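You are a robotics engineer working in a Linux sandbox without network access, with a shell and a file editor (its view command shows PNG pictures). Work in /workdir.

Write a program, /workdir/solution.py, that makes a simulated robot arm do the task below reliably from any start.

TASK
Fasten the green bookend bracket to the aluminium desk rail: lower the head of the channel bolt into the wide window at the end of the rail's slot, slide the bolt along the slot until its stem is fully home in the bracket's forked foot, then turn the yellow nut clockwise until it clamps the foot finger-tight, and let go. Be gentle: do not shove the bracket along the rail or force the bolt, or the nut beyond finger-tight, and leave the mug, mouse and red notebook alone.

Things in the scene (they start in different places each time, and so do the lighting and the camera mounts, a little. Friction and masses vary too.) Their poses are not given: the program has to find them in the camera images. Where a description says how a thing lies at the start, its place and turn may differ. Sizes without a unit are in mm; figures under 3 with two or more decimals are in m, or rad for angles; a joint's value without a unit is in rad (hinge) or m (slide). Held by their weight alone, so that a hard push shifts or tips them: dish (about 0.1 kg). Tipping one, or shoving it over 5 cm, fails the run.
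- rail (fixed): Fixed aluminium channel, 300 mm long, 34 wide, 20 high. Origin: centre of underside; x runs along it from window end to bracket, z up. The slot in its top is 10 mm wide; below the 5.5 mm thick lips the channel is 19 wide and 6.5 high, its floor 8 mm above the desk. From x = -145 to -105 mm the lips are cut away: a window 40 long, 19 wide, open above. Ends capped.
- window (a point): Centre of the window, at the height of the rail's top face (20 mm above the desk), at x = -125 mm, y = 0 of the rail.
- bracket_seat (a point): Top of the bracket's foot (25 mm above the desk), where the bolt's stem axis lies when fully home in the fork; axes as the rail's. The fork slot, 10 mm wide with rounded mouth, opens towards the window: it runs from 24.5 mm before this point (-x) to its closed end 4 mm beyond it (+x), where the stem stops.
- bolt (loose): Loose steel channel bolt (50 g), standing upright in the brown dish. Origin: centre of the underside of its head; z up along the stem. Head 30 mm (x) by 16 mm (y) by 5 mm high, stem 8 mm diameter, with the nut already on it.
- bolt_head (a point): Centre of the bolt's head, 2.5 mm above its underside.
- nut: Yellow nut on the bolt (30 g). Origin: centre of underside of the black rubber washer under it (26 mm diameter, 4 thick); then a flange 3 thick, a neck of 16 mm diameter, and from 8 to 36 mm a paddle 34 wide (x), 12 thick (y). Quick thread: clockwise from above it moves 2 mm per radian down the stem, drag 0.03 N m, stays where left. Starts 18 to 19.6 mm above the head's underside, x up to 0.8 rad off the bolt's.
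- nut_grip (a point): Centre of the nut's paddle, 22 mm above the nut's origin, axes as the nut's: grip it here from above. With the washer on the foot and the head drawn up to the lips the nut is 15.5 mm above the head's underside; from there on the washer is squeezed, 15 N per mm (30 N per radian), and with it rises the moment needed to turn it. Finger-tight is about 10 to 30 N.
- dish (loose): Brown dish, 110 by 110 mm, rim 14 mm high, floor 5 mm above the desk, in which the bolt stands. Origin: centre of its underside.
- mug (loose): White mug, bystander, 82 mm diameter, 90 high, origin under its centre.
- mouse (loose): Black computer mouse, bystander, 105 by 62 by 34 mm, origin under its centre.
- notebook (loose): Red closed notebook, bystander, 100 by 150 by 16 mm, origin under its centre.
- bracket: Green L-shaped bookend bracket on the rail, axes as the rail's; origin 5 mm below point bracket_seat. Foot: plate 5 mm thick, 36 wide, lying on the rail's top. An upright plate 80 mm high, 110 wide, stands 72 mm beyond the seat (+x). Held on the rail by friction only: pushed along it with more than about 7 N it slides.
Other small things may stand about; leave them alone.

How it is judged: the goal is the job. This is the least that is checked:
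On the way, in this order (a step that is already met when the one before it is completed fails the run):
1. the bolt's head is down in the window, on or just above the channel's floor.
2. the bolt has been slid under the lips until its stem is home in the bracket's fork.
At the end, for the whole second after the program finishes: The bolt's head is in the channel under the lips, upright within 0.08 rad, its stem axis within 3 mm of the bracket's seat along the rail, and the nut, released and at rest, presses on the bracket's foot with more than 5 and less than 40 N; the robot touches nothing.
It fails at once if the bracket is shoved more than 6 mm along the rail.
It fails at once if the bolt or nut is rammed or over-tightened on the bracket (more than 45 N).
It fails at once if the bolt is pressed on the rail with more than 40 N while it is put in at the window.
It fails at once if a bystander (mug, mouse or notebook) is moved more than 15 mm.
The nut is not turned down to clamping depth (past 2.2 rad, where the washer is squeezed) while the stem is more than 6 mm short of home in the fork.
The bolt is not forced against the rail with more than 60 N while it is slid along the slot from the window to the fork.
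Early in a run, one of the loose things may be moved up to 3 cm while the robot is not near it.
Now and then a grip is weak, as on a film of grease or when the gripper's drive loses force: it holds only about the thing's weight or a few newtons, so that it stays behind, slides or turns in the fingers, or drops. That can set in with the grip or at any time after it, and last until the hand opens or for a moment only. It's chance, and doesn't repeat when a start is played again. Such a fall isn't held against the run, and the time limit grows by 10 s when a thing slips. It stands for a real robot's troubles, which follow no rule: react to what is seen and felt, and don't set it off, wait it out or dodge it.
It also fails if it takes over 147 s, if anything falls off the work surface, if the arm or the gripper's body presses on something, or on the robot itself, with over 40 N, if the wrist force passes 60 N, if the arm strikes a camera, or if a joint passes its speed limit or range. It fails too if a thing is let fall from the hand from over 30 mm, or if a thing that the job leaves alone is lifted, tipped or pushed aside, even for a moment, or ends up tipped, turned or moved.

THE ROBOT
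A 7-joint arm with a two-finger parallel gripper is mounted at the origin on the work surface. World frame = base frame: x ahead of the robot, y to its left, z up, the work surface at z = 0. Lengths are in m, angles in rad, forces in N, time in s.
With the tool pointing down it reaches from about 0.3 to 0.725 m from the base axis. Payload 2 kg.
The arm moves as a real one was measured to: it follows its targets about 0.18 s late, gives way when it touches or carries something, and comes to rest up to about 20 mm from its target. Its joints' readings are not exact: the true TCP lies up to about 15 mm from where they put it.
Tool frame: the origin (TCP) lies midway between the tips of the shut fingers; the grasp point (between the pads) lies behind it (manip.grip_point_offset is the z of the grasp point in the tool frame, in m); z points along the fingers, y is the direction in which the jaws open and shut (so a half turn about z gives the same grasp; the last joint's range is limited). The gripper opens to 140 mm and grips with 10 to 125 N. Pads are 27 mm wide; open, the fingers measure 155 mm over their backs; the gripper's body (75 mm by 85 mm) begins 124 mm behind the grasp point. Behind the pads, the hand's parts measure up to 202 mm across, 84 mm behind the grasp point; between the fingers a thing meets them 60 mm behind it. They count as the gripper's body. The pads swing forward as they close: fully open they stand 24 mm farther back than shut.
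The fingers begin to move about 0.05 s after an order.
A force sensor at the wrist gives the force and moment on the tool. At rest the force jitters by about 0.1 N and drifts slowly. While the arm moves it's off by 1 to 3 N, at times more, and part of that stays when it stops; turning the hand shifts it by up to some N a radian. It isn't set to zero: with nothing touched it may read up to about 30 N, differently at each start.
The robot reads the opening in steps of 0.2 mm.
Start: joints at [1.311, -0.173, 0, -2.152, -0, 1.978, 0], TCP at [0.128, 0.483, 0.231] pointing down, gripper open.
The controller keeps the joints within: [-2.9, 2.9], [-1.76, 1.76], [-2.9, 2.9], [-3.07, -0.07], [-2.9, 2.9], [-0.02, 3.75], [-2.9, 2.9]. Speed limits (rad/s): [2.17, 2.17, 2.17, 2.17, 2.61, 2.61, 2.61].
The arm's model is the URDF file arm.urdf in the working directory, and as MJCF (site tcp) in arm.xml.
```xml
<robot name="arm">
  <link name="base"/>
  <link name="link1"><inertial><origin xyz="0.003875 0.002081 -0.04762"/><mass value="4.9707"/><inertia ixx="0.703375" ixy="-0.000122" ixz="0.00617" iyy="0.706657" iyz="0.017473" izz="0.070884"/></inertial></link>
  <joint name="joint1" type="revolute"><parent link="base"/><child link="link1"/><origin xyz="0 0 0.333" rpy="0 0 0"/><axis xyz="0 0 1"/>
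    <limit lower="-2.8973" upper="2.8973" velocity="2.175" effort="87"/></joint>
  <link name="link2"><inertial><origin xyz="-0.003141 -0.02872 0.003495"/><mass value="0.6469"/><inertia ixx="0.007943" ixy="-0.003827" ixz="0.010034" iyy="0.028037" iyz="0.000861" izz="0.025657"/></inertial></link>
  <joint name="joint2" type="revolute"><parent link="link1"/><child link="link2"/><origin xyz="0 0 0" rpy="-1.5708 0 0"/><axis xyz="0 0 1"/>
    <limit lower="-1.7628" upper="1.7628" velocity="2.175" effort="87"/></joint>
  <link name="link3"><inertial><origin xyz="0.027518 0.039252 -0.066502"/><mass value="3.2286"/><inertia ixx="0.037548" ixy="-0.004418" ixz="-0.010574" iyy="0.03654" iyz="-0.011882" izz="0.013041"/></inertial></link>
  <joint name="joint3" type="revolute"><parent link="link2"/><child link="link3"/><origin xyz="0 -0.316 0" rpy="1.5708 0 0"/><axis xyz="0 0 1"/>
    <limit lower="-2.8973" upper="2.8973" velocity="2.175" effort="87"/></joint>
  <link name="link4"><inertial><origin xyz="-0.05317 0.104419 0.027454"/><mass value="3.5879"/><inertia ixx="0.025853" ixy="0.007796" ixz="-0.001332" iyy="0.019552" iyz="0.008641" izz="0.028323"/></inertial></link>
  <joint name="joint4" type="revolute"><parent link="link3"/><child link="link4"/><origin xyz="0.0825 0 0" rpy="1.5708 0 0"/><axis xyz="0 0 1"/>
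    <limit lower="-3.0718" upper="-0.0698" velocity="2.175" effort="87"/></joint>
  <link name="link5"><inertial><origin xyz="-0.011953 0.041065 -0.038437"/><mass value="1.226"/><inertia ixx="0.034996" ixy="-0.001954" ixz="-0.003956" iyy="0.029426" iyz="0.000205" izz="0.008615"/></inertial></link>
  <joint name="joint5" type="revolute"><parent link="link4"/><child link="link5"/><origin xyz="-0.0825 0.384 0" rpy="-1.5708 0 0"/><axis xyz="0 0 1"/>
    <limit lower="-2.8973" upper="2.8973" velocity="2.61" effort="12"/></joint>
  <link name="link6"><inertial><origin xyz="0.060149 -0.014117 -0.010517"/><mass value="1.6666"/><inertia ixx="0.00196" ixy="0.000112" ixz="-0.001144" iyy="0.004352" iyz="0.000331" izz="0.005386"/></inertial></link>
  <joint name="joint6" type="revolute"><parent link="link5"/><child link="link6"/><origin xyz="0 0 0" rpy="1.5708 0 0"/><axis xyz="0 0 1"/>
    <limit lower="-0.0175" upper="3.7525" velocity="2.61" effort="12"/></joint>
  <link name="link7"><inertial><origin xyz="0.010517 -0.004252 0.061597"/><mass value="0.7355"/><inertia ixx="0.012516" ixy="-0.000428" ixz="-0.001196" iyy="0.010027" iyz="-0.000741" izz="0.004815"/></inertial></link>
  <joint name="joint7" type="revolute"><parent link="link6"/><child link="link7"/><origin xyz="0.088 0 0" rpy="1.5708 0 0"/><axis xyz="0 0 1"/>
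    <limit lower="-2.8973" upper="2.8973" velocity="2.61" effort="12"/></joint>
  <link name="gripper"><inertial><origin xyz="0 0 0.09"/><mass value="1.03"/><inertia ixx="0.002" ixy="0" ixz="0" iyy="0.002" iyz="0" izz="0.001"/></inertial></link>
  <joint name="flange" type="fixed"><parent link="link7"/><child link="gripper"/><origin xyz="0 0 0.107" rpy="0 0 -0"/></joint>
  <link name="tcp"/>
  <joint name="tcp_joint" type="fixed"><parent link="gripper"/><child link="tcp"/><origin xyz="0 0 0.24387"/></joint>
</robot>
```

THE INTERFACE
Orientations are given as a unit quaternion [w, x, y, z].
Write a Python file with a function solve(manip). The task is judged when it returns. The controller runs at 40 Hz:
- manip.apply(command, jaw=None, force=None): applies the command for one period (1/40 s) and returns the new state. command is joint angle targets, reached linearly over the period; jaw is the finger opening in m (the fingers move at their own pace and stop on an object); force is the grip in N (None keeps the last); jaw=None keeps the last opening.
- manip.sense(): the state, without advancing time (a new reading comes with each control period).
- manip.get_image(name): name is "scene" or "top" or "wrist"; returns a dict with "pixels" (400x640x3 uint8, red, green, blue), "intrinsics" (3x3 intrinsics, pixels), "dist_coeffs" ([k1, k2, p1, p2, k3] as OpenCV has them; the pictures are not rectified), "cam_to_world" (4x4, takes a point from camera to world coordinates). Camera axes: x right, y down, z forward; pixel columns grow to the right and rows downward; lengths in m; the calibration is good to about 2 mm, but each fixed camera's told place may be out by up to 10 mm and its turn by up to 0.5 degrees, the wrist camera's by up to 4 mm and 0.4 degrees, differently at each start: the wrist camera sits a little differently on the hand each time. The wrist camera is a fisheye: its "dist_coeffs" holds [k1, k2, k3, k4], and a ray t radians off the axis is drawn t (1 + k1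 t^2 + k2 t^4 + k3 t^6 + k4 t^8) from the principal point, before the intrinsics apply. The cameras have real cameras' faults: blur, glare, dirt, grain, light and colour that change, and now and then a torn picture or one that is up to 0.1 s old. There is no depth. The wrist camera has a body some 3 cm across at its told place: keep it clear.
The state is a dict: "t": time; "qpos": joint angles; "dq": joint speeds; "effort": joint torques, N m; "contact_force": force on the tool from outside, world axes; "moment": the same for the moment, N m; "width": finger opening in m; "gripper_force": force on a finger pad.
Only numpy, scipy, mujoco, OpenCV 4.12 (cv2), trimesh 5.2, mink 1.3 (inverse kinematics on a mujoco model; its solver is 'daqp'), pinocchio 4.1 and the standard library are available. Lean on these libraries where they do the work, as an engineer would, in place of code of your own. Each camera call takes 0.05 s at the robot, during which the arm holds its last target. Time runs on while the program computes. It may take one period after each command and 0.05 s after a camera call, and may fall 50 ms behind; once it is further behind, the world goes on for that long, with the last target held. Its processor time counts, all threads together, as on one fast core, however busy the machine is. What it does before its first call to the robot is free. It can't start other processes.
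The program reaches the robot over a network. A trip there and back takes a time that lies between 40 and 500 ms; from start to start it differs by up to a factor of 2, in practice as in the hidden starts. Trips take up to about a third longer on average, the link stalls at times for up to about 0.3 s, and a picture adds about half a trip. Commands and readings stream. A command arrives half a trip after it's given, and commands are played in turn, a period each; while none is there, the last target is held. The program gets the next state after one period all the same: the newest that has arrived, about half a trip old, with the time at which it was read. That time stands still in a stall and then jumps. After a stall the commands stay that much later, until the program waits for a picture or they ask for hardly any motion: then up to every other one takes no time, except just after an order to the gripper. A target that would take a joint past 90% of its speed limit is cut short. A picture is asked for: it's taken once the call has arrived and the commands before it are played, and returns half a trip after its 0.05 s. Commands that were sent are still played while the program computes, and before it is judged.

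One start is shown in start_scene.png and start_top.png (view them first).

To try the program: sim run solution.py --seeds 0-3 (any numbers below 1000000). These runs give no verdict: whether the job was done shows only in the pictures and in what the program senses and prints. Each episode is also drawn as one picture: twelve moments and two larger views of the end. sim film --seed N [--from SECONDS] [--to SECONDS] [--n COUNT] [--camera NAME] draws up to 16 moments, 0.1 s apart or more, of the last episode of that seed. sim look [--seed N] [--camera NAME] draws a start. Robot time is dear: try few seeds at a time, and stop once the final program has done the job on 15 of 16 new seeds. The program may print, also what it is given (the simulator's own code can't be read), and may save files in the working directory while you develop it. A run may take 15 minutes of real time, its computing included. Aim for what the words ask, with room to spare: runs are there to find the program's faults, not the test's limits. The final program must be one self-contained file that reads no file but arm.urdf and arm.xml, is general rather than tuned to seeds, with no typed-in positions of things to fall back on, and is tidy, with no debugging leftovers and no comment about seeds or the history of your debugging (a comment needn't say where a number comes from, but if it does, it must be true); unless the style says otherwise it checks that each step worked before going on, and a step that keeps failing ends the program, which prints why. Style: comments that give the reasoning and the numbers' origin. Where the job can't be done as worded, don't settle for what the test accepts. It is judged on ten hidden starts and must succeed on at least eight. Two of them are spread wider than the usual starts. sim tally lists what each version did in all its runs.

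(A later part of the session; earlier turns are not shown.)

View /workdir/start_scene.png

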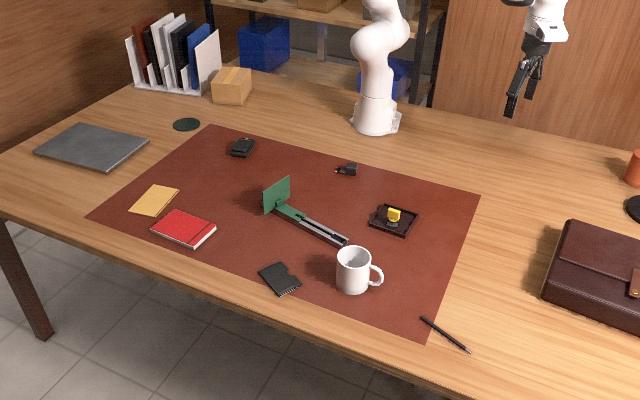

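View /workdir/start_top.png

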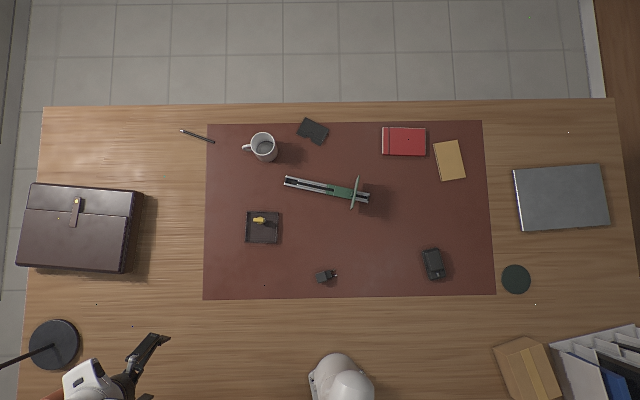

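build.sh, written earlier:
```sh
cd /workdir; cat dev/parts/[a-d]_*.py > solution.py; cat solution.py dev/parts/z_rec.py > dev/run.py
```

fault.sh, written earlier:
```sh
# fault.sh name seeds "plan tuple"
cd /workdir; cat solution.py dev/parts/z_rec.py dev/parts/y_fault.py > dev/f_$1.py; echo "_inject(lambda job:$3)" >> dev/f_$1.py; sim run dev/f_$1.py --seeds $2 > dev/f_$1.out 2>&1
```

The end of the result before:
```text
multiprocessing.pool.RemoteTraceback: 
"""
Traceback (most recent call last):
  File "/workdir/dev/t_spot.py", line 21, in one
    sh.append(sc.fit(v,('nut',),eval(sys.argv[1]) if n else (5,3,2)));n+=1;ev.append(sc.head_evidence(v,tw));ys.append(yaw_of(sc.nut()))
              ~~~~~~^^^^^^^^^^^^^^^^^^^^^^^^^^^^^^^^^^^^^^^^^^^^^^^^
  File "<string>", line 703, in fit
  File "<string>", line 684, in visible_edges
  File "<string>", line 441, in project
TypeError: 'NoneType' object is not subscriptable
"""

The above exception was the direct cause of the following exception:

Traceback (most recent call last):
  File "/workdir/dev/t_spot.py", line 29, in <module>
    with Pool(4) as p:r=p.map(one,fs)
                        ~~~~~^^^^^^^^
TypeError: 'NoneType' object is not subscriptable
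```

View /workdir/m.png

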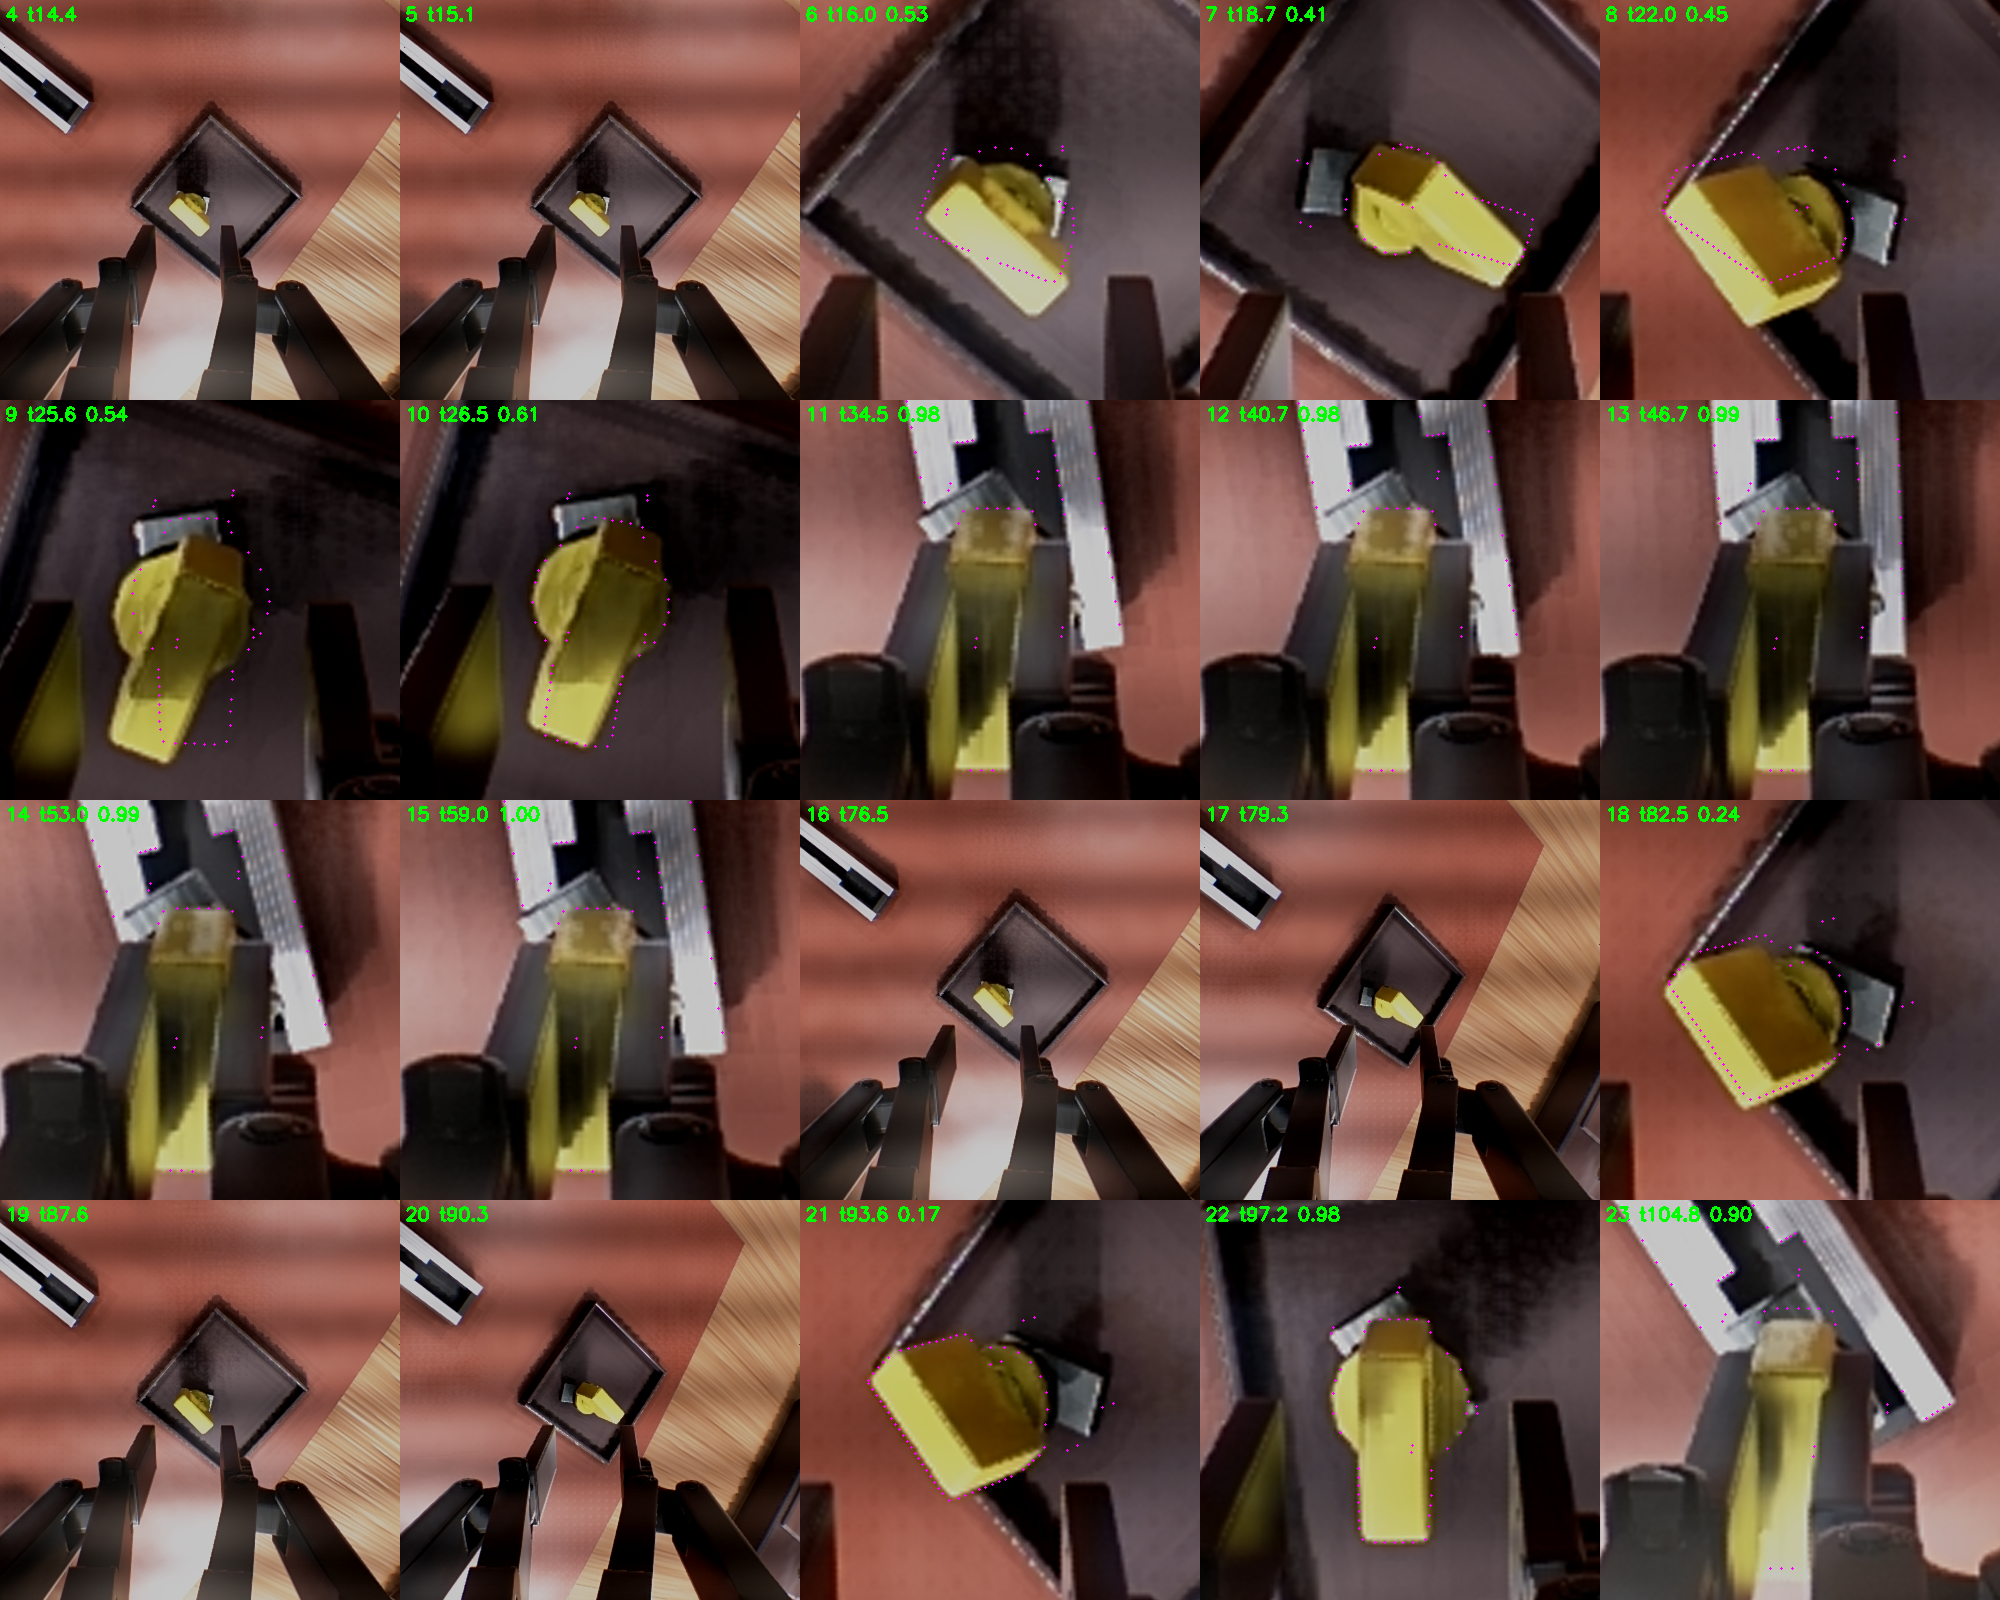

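```bash
cd /workdir && python3 - <<'EOF'
import sys;sys.path.insert(0,'/workdir/dev');from ed import F
c=F('c')
c.sub('''        """Wrist camera only."""
''','''        """Wrist camera only."""
        if not len(points):
            return np.zeros((0, 2))
''')
c.sub('''        pixels, normals = view.normals(frames["nut"], self.visible_edges(view, frames, "nut"))
        steps''','''        edges = self.visible_edges(view, frames, "nut")
        if not len(edges):
            return False
        pixels, normals = view.normals(frames["nut"], edges)
        steps''')
EOF
sh dev/build.sh; OMP_NUM_THREADS=1 python3 dev/t_spot.py "(10,5,3,2)" 0
```

View /workdir/m.png

```text
221127_3574.pkl [0.9  0.9  0.95 0.92] [0.92 0.97 0.92 0.98] yaw [ 0. -0.  0.  0.] tw [0.64 0.6  0.64 0.64] 0.62 (4.6)
221412_5072.pkl [0.91 0.93 0.94 0.94] [1.   0.95 0.98 1.  ] yaw [ 0.02 -0.   -0.    0.  ] tw [0.46 0.42 0.46 0.42] 0.44 (4.6)
221417_5070.pkl [0.86 0.35 0.87 0.88] [0.9  0.86 0.98 1.  ] yaw [-0.  0. -0.  0.] tw [0.48 0.48 0.52 0.5 ] 0.52 (4.1)
221420_5073.pkl [0.91 0.91 0.94 0.96] [1.   0.95 1.   1.  ] yaw [ 0.01 -0.    0.    0.  ] tw [0.82 0.74 0.76 0.8 ] 0.76 (5.1)
221423_5071.pkl [0.92 0.92 0.91 0.92] [0.86 0.93 0.98 1.  ] yaw [ 0.01 -0.01  0.    0.  ] tw [0.62 0.6  0.6  0.64] 0.60 (3.1)
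221731_10061.pkl [0.9  0.97 0.91 0.93] [0.97 0.67 0.97 0.98] yaw [ 0.   -0.   -0.01  0.  ] tw [0.14 0.16 0.14 0.14] 0.16 (4.8)
221744_10058.pkl [0.93 0.93 0.92 0.95] [0.83 0.61 0.96 0.98] yaw [ 0.  0. -0.  0.] tw [0.2  0.32 0.34 0.34] 0.34 (5.3)
221746_10062.pkl [0.9  0.94 0.95 0.95] [0.82 0.74 0.97 1.  ] yaw [ 0.01  0.01 -0.    0.  ] tw [0.64 0.62 0.64 0.66] 0.64 (5.1)
221782_10057.pkl [0.88 0.91 0.91 0.9 ] [0.94 0.98 0.97 1.  ] yaw [-0.01 -0.    0.    0.  ] tw [0.84 0.78 0.78 0.82] 0.78 (5.1)
221889_14850.pkl [0.88 0.85 0.94 0.91] [0.98 0.87 0.96 0.93] yaw [-0.01 -0.01 -0.    0.  ] tw [0.22 0.2  0.24 0.26] 0.24 (4.3)
221892_14266.pkl [0.91 0.91 0.95 0.9 ] [0.95 1.   0.88 0.98] yaw [-0.02 -0.01 -0.    0.  ] tw [0.72 0.68 0.64 0.58] 0.62 (4.1)
221943_14927.pkl [0.87 0.91 0.92 0.91] [1.   0.95 1.   0.95] yaw [ 0.02 -0.   -0.    0.  ] tw [0.14 0.2  0.2  0.2 ] 0.20 (4.4)
221986_16234.pkl [0.91 0.95 0.94 0.96] [0.85 0.88 1.   0.98] yaw [0.03 0.01 0.   0.  ] tw [0.28 0.32 0.34 0.3 ] 0.34 (5.1)
222332_25164.pkl [0.93 0.93 0.93 0.94] [0.95 0.59 0.9  0.98] yaw [ 0.01  0.   -0.01  0.  ] tw [0.26 0.32 0.36 0.32] 0.34 (5.5)
222425_26372.pkl [0.87 0.  ] [0.87 0.  ] yaw [0. 0.] tw [ 0.72 -0.9 ] -0.90 (1.0)
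222561_26371.pkl [0.93 0.93 0.95 0.93] [0.95 0.89 0.68 0.95] yaw [-0.01 -0.   -0.    0.  ] tw [0.8  0.58 0.56 0.58] 0.56 (3.6)
222595_26373.pkl [0.91 0.92 0.96 0.95] [0.98 0.91 1.   1.  ] yaw [ 0. -0. -0.  0.] tw [0.66 0.54 0.54 0.54] 0.56 (3.8)
```

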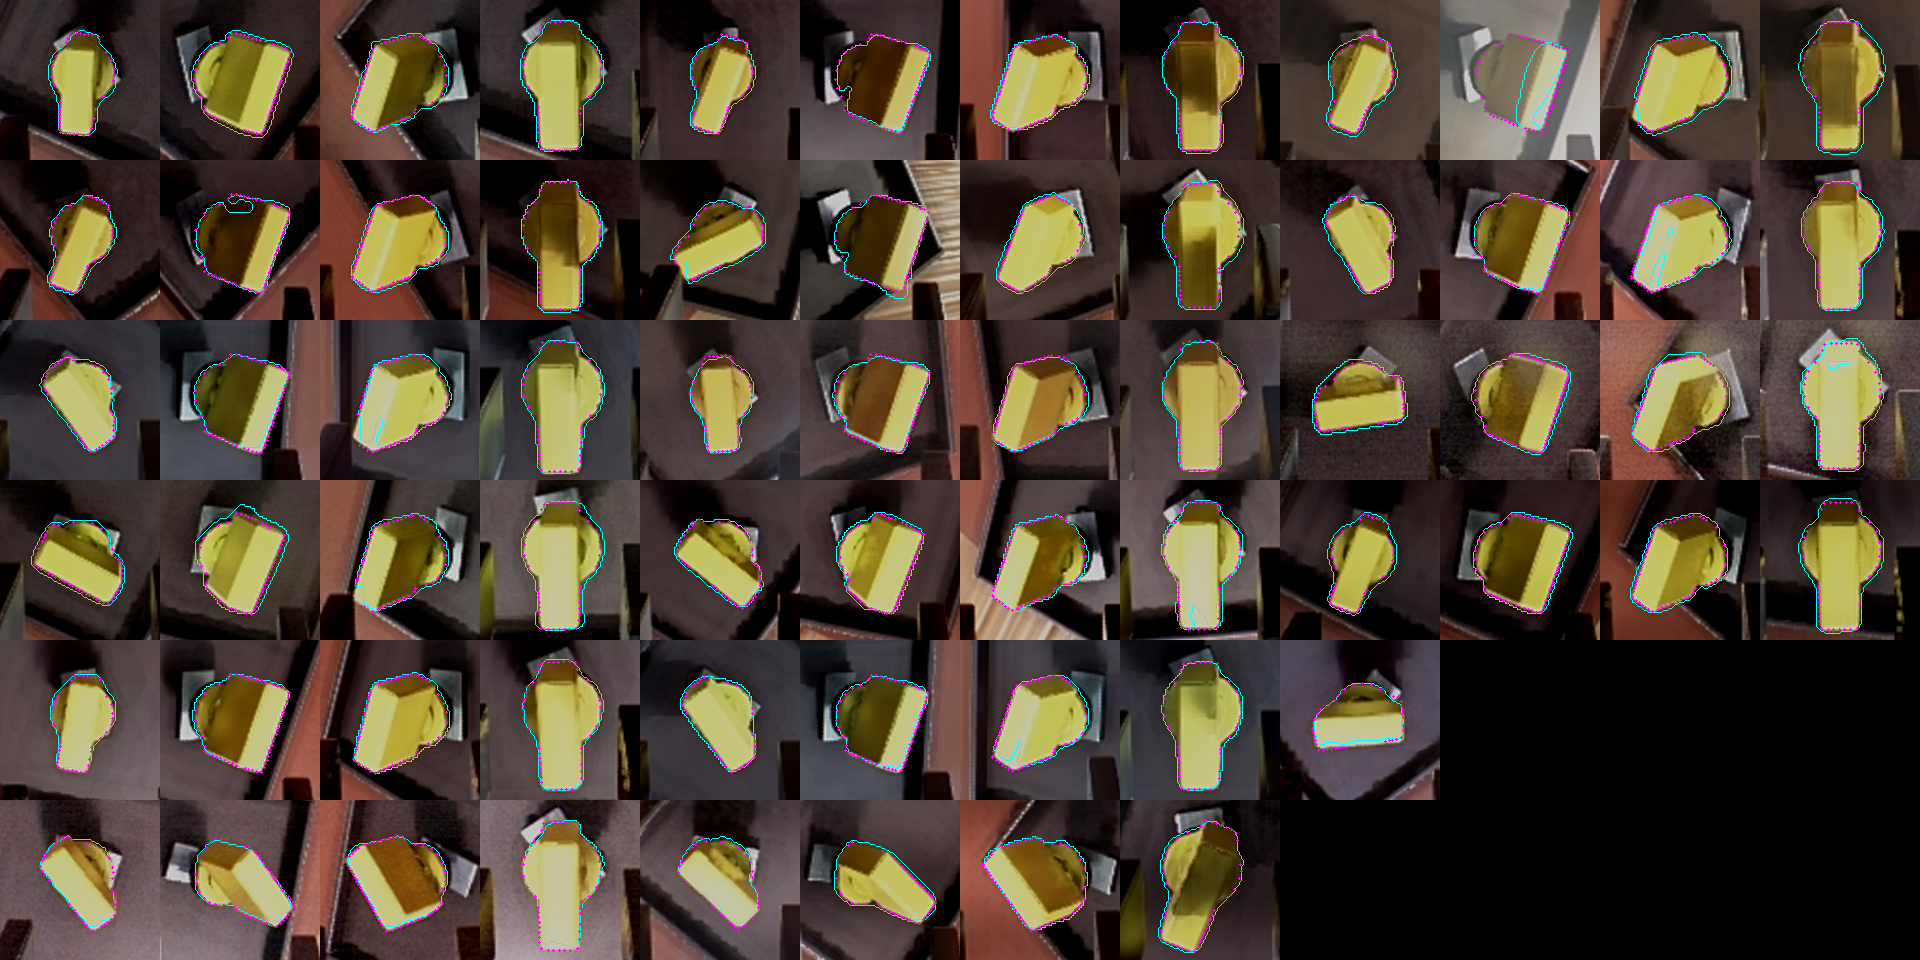

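```bash
cd /workdir && cat > dev/t_hand.py <<'EOF'
import sys,pickle,glob,os
exec(open('solution.py').read())
np.set_printoptions(precision=2,suppress=True,linewidth=200)
class A(Arm):
    def picture(s,n):s.states=[s.cur[2]];return s.cur[1]
log,ims,fits=pickle.load(open('dev/rec/222595_26373.pkl','rb'));a=A();sc=Scene(a);o=[]
for f in fits:
    if f['i'] in(11,23,24,25):
        a.cur=ims[f['i']];v=View(a,'wrist');sc.x,sc.nut_guess,sc.held=f['pre'][0],f['guess'],f['held'];fr=sc.frames(v);print(f['i'],sc.nut()[:3,3]*1e3,sc.nut_in_place(v),sc.x[:13]*1e3)
        M=np.array([[4,0,200-4*295],[0,4,-4*195.]]);im=cv2.warpAffine(a.cur[1]['pixels'][...,::-1],M,(400,520),flags=cv2.INTER_CUBIC)
        for p in v.project(fr['nut'],sc.visible_edges(v,fr,'nut')[:,:3]):cv2.circle(im,tuple(np.round(M@[*p,1]).astype(int)),2,(255,0,255),-1)
        o.append(im)
cv2.imwrite('m.png',np.hstack(o))
# sensitivity on all recordings: pretend the nut is elsewhere
R=[]
for fn in sorted(glob.glob('dev/rec/*.pkl'))[1:]:
    log,ims,fits=pickle.load(open(fn,'rb'))
    for f in [f for f in fits if f['held']][:3]:
        a.cur=ims[f['i']];v=View(a,'wrist');sc.x,sc.held=np.r_[f['pre'][0],0,0,0][:35],True;r=[]
        for dx,dz in((0,0),(1,0),(-1,0),(2,0),(-2,0),(3,0),(-3,0),(6,0),(-6,0),(0,3),(0,-3),(0,6),(0,-6),(0,12),(0,-12)):
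            sc.nut_guess=shift(dx*MM,0,dz*MM)@f['guess'];r.append(sc.nut_in_place(v))
        R.append(r)
print(np.mean(R,0))
EOF
python3 dev/t_hand.py
```

View /workdir/m.png

```text
11 [-0.48  0.   14.18] True [-0.04 -2.63  0.35  1.72 -0.53 -0.14  0.52  4.16 -3.66 -4.66  8.76  4.91 -0.77]
23 [ 0.09  0.   14.17] True [  0.35  -2.45   0.56   1.8   -1.42  -3.33  -6.63   2.86   3.53  -7.04  20.26   0.83 -14.42]
24 [-1.46  0.03 14.66] True [  0.35  -2.09  -0.01   2.27  -1.46  -3.18  -6.11   4.6    3.07  -6.67  20.58   0.8  -14.28]
25 [-1.53  0.01 14.85] True [  0.27  -2.17  -0.22   1.99  -1.07  -3.4   -6.56   4.4    3.94  -7.65  20.37   2.15 -15.89]
[1.   0.98 1.   0.93 0.98 0.36 0.49 0.04 0.36 1.   0.98 0.84 0.49 0.22 0.  ]
```

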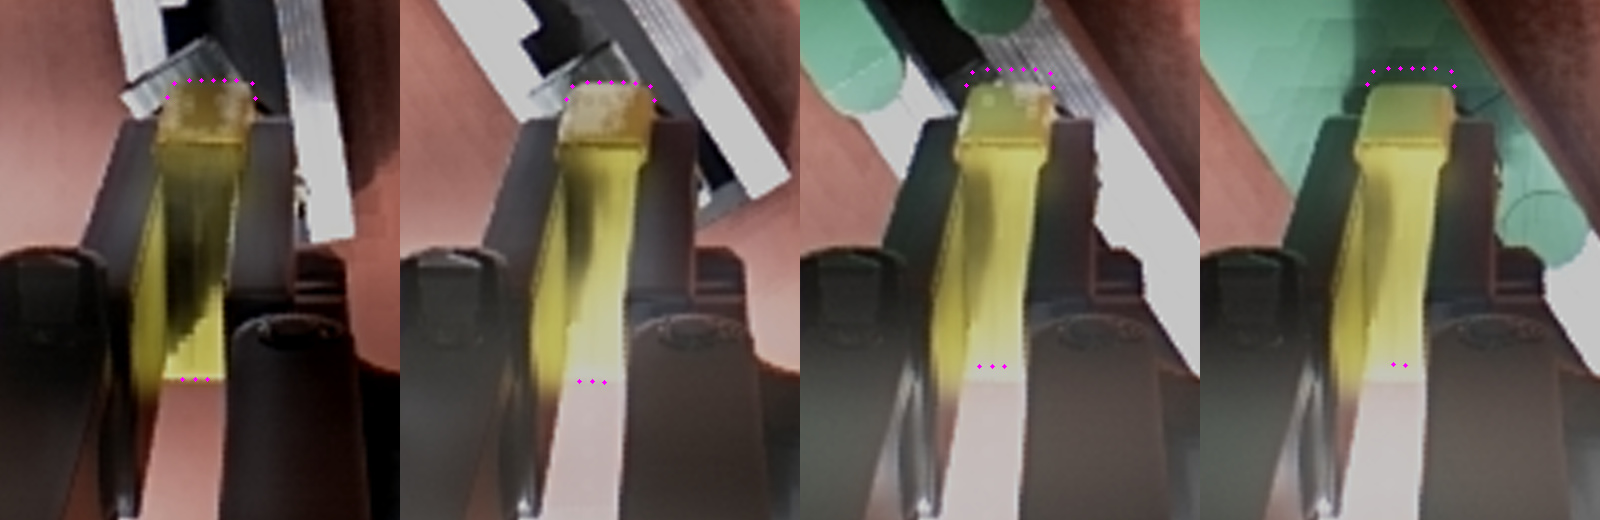

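```bash
cd /workdir && python3 - <<'EOF'
import sys;sys.path.insert(0,'/workdir/dev');from ed import F
c=F('c')
c.sub("GOOD_SHARE = 0.55","GOOD_SHARE = 0.65")
c.between("    def yellow_blob","        frames =",'''    def yellow_blobs(self, view, near, reach):
        """Masks of the yellowest patch within `reach` of the place `near`, if of the nut's size.

        There are several, the likeliest first: a lenient one takes in faces that glare has washed
        out, the strict ones part the nut from wood behind it.
        """
''')
c.between("        for level in (0.55","    def match_nut",'''        blobs = []
        for level in (0.5, 0.25, 0.9, 2):
            mask = (hue > level * hue[v, u]) | (yellow > 0.35 * peak)
            labels = cv2.connectedComponents(mask.astype(np.uint8))[1]
            blobs.append((labels == labels[v, u]).astype(np.uint8))
        return [blob for blob in blobs if peak > 12 and 250 < blob.sum() * pixel_area < 1700]  # mm^2

''')
d=F('d')
d.between("    def spot_bolt","    def find_bolt",'''    def spot_bolt(self, place):
        """Look down on a place. If the nut is near it, estimate its pose and return the view."""
        arm, scene = self.arm, self.scene
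        if self.in_channel:
            yaw, height = yaw_of(scene.rail()) + self.facing - self.angle, seated_height(self.angle)
        else:
            yaw, height = bearing_of(shift(*place)), IN_DISH
        standing = [shift(z=height) @ turn(a) for a in np.arange(16) * np.pi / 16]
        anyhow = self.disturbed and not self.in_channel
        for aside in (0, 0.04, -0.04):  # glare moves with the camera
            try:
                arm.move(shift(*place, self.VIEW_HEIGHT) @ turn(yaw) @ shift(y=aside) @ DOWN)
            except OutOfReach:
                return None
            view = View(arm, "wrist")
            matches = [scene.match_nut(view, blob, standing)
                       for blob in scene.yellow_blobs(view, place, 0.13)]
            if not matches:
                if aside:
                    return None
                continue
            overlaps, poses = max(matches, key=lambda match: match[0].max())
            nut = poses[overlaps.argmax()]
            centred = np.linalg.norm(nut[:2, 3] - place) < 0.06  # else a finger may hide part of it
            place = nut[:2, 3]
            if centred and overlaps.max() > (0.4 if anyhow else 0.75):  # a good match gives 0.9
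                scene.guess_nut(nut, [0.01, 0.01, 0.008 if anyhow else 0.7 * MM, 0.002, 0.002, 0.2])
                if anyhow or scene.fit(view, ("nut",)) >= Scene.GOOD_SHARE:
                    self.places = [place]
                    return view
        return None

''')
d.sub('''        sights = [(view, blob) for view in views
                  if (blob := scene.yellow_blob(view, place, 0.04)) is not None]''','''        sights = [(view, blob) for view in views
                  for blob in scene.yellow_blobs(view, place, 0.04)[:1]]''')
d.sub("    DISH_FLOOR = 5 * MM\n","")
d.sub("self.DISH_FLOOR + 18.8 * MM","IN_DISH")
d.sub("\n\ndef seated_height","IN_DISH = (5 + 18.8) * MM  # the nut's height at the start: dish floor and mid-range on the stem\n\n\ndef seated_height")
d.sub("CARRY_HEIGHT = 38 * MM  # of the head: over dish and rail, but not far to fall","CARRY_HEIGHT = 44 * MM  # of the head: clears the rail even if it slides 22 mm down the pads")
d.between("    def grip_changed","    def move_bolt",'''    def grip_changed(self):
        """Fingers close on a bolt that has gone, and a failing drive shows in the pads' force."""
        return (abs(self.arm.state["width"] - self.grip_width) > self.width_tolerance
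                or self.arm.mean("gripper_force", 3) < self.GRIP_FORCE / 3)

    def check_grip(self):
        if self.grip_changed():
            state = self.arm.state
            self.places = [self.arm.tcp[:2, 3]]
            raise Setback(f"the grip has changed to {state['width'] / MM:.1f} mm "
                          f"and {state['gripper_force']:.0f} N")

''')
d.s=d.s.replace("check_width","check_grip")
d.between("    def check_hand","    # ---- gripping",'''    def check_hand(self, *names):
        """Refine the named things from a picture. True if the nut sits in the fingers as it did.

        So little of it shows that the pose from the grasp is kept unless it has plainly moved. If
        it has, its new place is estimated, taking it that it has mostly slid down or up.
        """
        scene = self.scene
        scene.loosen(Scene.SEAT, 0.5 * MM)
        for _ in range(2):
            view = View(self.arm, "wrist")
            self.check_grip()
            if scene.nut_in_place(view):
                scene.fit(view, names)
                return True
        scene.loosen(Scene.NUT, [MM, 0, 10 * MM, 0, 0.02, 0])
        if scene.fit(view, ("nut",), (16, 8, 4, 2)) < Scene.GOOD_SHARE:
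            raise Setback("the bolt is askew in the fingers")
        return False

''')
d.sub('''        self.move_bolt(shift(z=-8 * MM) @ nut @ inv(self.scene.nut()), 0.015, lambda: self.support() > 1.5)
        self.arm.settle()
        self.places = [nut[:2, 3]]
''','''        below = shift(z=-8 * MM) @ nut @ inv(self.scene.nut())
        self.arm.move(below, 0.015, lambda: self.support() > 1.5)
        self.arm.settle()
        self.places.insert(0, nut[:2, 3])
''')
d.between("    def lift_towards","    def set_down",'''    def route(self, goal, lift):
        """Waypoints for the TCP: up by `lift`, then to goal; high only if something is in the way."""
        start = shift(z=lift) @ self.arm.tcp
        if min(self.clearance(p, 0.03) for p in np.linspace(start[:3, 3], goal[:3, 3], 20)) > 0:
            return [start, goal]
        return [shift(z=0.09) @ start, shift(z=0.09) @ goal, goal]

''')
d.between("        if scene.held and not self.in_channel and arm.state","        if scene.held:",'''        in_hand = scene.held and arm.state["width"] > 5 * MM
        if in_hand and not self.in_channel and self.head_height() > 12 * MM:
            stance = self.dish_stance(yaw_of(self.nut_in_world()))
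            for tcp in self.route(shift(z=30 * MM) @ stance @ inv(scene.nut()), 5 * MM):
                arm.move(tcp, 0.15)
            self.set_down(stance)
''')
d.sub('''        arm.push, arm.jaw = np.zeros(3), max(self.OPENING, arm.state["width"] + 15 * MM)
''','''        if not arm.jaw:
            arm.jaw = max(self.OPENING, arm.state["width"] + 15 * MM)
        arm.push = np.zeros(3)
''')
d.between("    def carry(self)","    def insert",'''    def carry(self):
        arm = self.arm
        lifted, *onward = self.route(self.holding_head_at(WINDOW_X, 0, self.CARRY_HEIGHT),
                                     max(self.CARRY_HEIGHT - self.head_height(), 15 * MM))
        self.check_grip()
        arm.push = np.array([0, 0, self.BOLT_WEIGHT])
        self.move_bolt(lifted, 0.08)
        arm.free = True
        for tcp in onward:
            self.move_bolt(tcp, 0.15)

''')
d.sub('''        self.look("nut", *(("rail", "bracket") if self.in_channel else ()))
''','''        before = yaw_of(scene.nut())
        self.look("nut", *(("rail", "bracket") if self.in_channel else ()))
        if abs(wrap(yaw_of(scene.nut()) - before)) > 0.08:  # the twist would be out by as much
            raise Setback("the nut is not turned as it seemed")
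''')
EOF
sh dev/build.sh
sh dev/fault.sh a 16 "('tighten',5.0,.02,2000)" & sh dev/fault.sh b 15 "('slide_home',2.0,.0135,2000)" & sh dev/fault.sh c 17 "('carry',1.7,.0125,3)" & wait; cat dev/f_[abc].out
```

```text
seed 16: ran (77.67 s, 0.95 s of it while the program computed)
  peaks (forces smoothed over 0.04 s; joint_speed as a share of its limit): {'wrist_N': 4.07, 'joint_speed': 0.61}
  printed:
     11.0 s  rail at [0.489 0.057], seat at x = 32.3 mm
     20.6 s  bolt at [0.512 0.334], nut 0.56 rad from the head DBG 3.8
     37.3 s  head lowered to 8.9 mm
     50.0 s  stem 0.2 mm from home, resisting with 1.8 N
    INJECT tighten 5.0 0.02 2000 t 54.9
     56.5 s  the grip has changed to 19.9 mm and 1 N; starting again from a new grip
     62.2 s  hand off: stem 0.4 mm from home, nut at 2.35 rad, seat at x = 32.4 mm
     72.0 s  nut turned to 2.88 rad with 0.15 N m
     76.0 s  hand off: stem 0.8 mm from home, nut at 2.87 rad, seat at x = 32.6 mm
     76.0 s  done
    saved dev/rec/222842_31197.pkl
seed 16 drawn, picture: /workdir/pics/film_21_16.png
1 run
seed 15: ran (71.44 s, 0.82 s of it while the program computed)
  peaks (forces smoothed over 0.04 s; joint_speed as a share of its limit): {'wrist_N': 4.11, 'joint_speed': 0.63}
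  printed:
     10.9 s  rail at [ 0.527 -0.096], seat at x = 30.4 mm
     20.3 s  bolt at [0.404 0.28 ], nut 0.70 rad from the head DBG 5.0
     35.9 s  head lowered to 9.0 mm
    INJECT slide_home 2.0 0.0135 2000 t 37.9
     38.4 s  the grip has changed to 12.8 mm and 0 N; starting again from a new grip
     43.6 s  hand off: stem 93.7 mm from home, nut at 0.73 rad, seat at x = 30.6 mm
     59.2 s  stem -0.1 mm from home, resisting with 2.2 N
     66.2 s  nut turned to 2.88 rad with 0.18 N m
     69.9 s  hand off: stem 0.5 mm from home, nut at 2.87 rad, seat at x = 30.1 mm
     69.9 s  done
    saved dev/rec/222831_31193.pkl
seed 15 drawn, picture: /workdir/pics/film_20_15.png
1 run
seed 17: ran (119.34 s, 2.33 s of it while the program computed)
  peaks (forces smoothed over 0.04 s; joint_speed as a share of its limit): {'wrist_N': 3.9, 'joint_speed': 0.64}
  printed:
     11.1 s  rail at [ 0.535 -0.043], seat at x = 12.1 mm
     20.8 s  bolt at [0.45  0.394], nut 0.78 rad from the head DBG 5.4
    INJECT carry 1.7 0.0125 3 t 29.0
     29.6 s  the grip has changed to 11.2 mm and 20 N; starting again from a new grip
     43.5 s  DBG attitude 0.71 0.91 1.41
     43.5 s  DBG shares [0.98 0.94 0.88] [465.2 285.7  13.1] tilt 1.52 [-0.47277608  0.87956621  0.05334858]
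     43.5 s  the bolt has fallen over
     78.3 s  DBG attitude 0.78 0.78 0.35
     78.3 s  DBG shares [0.88 0.84 0.98] [451.4 394.5  23.6] tilt 0.00 [-1.03061071e-04 -4.73835666e-04  9.99999882e-01]
     78.3 s  bolt at [0.451 0.394], nut 0.82 rad from the head DBG 5.9
     95.2 s  head lowered to 9.2 mm
    106.9 s  stem -0.3 mm from home, resisting with 1.6 N
    113.8 s  nut turned to 2.88 rad with 0.17 N m
    117.7 s  hand off: stem 0.0 mm from home, nut at 2.88 rad, seat at x = 11.7 mm
    117.7 s  done
    saved dev/rec/222895_31192.pkl
seed 17 drawn, picture: /workdir/pics/film_19_17.png
1 run
```

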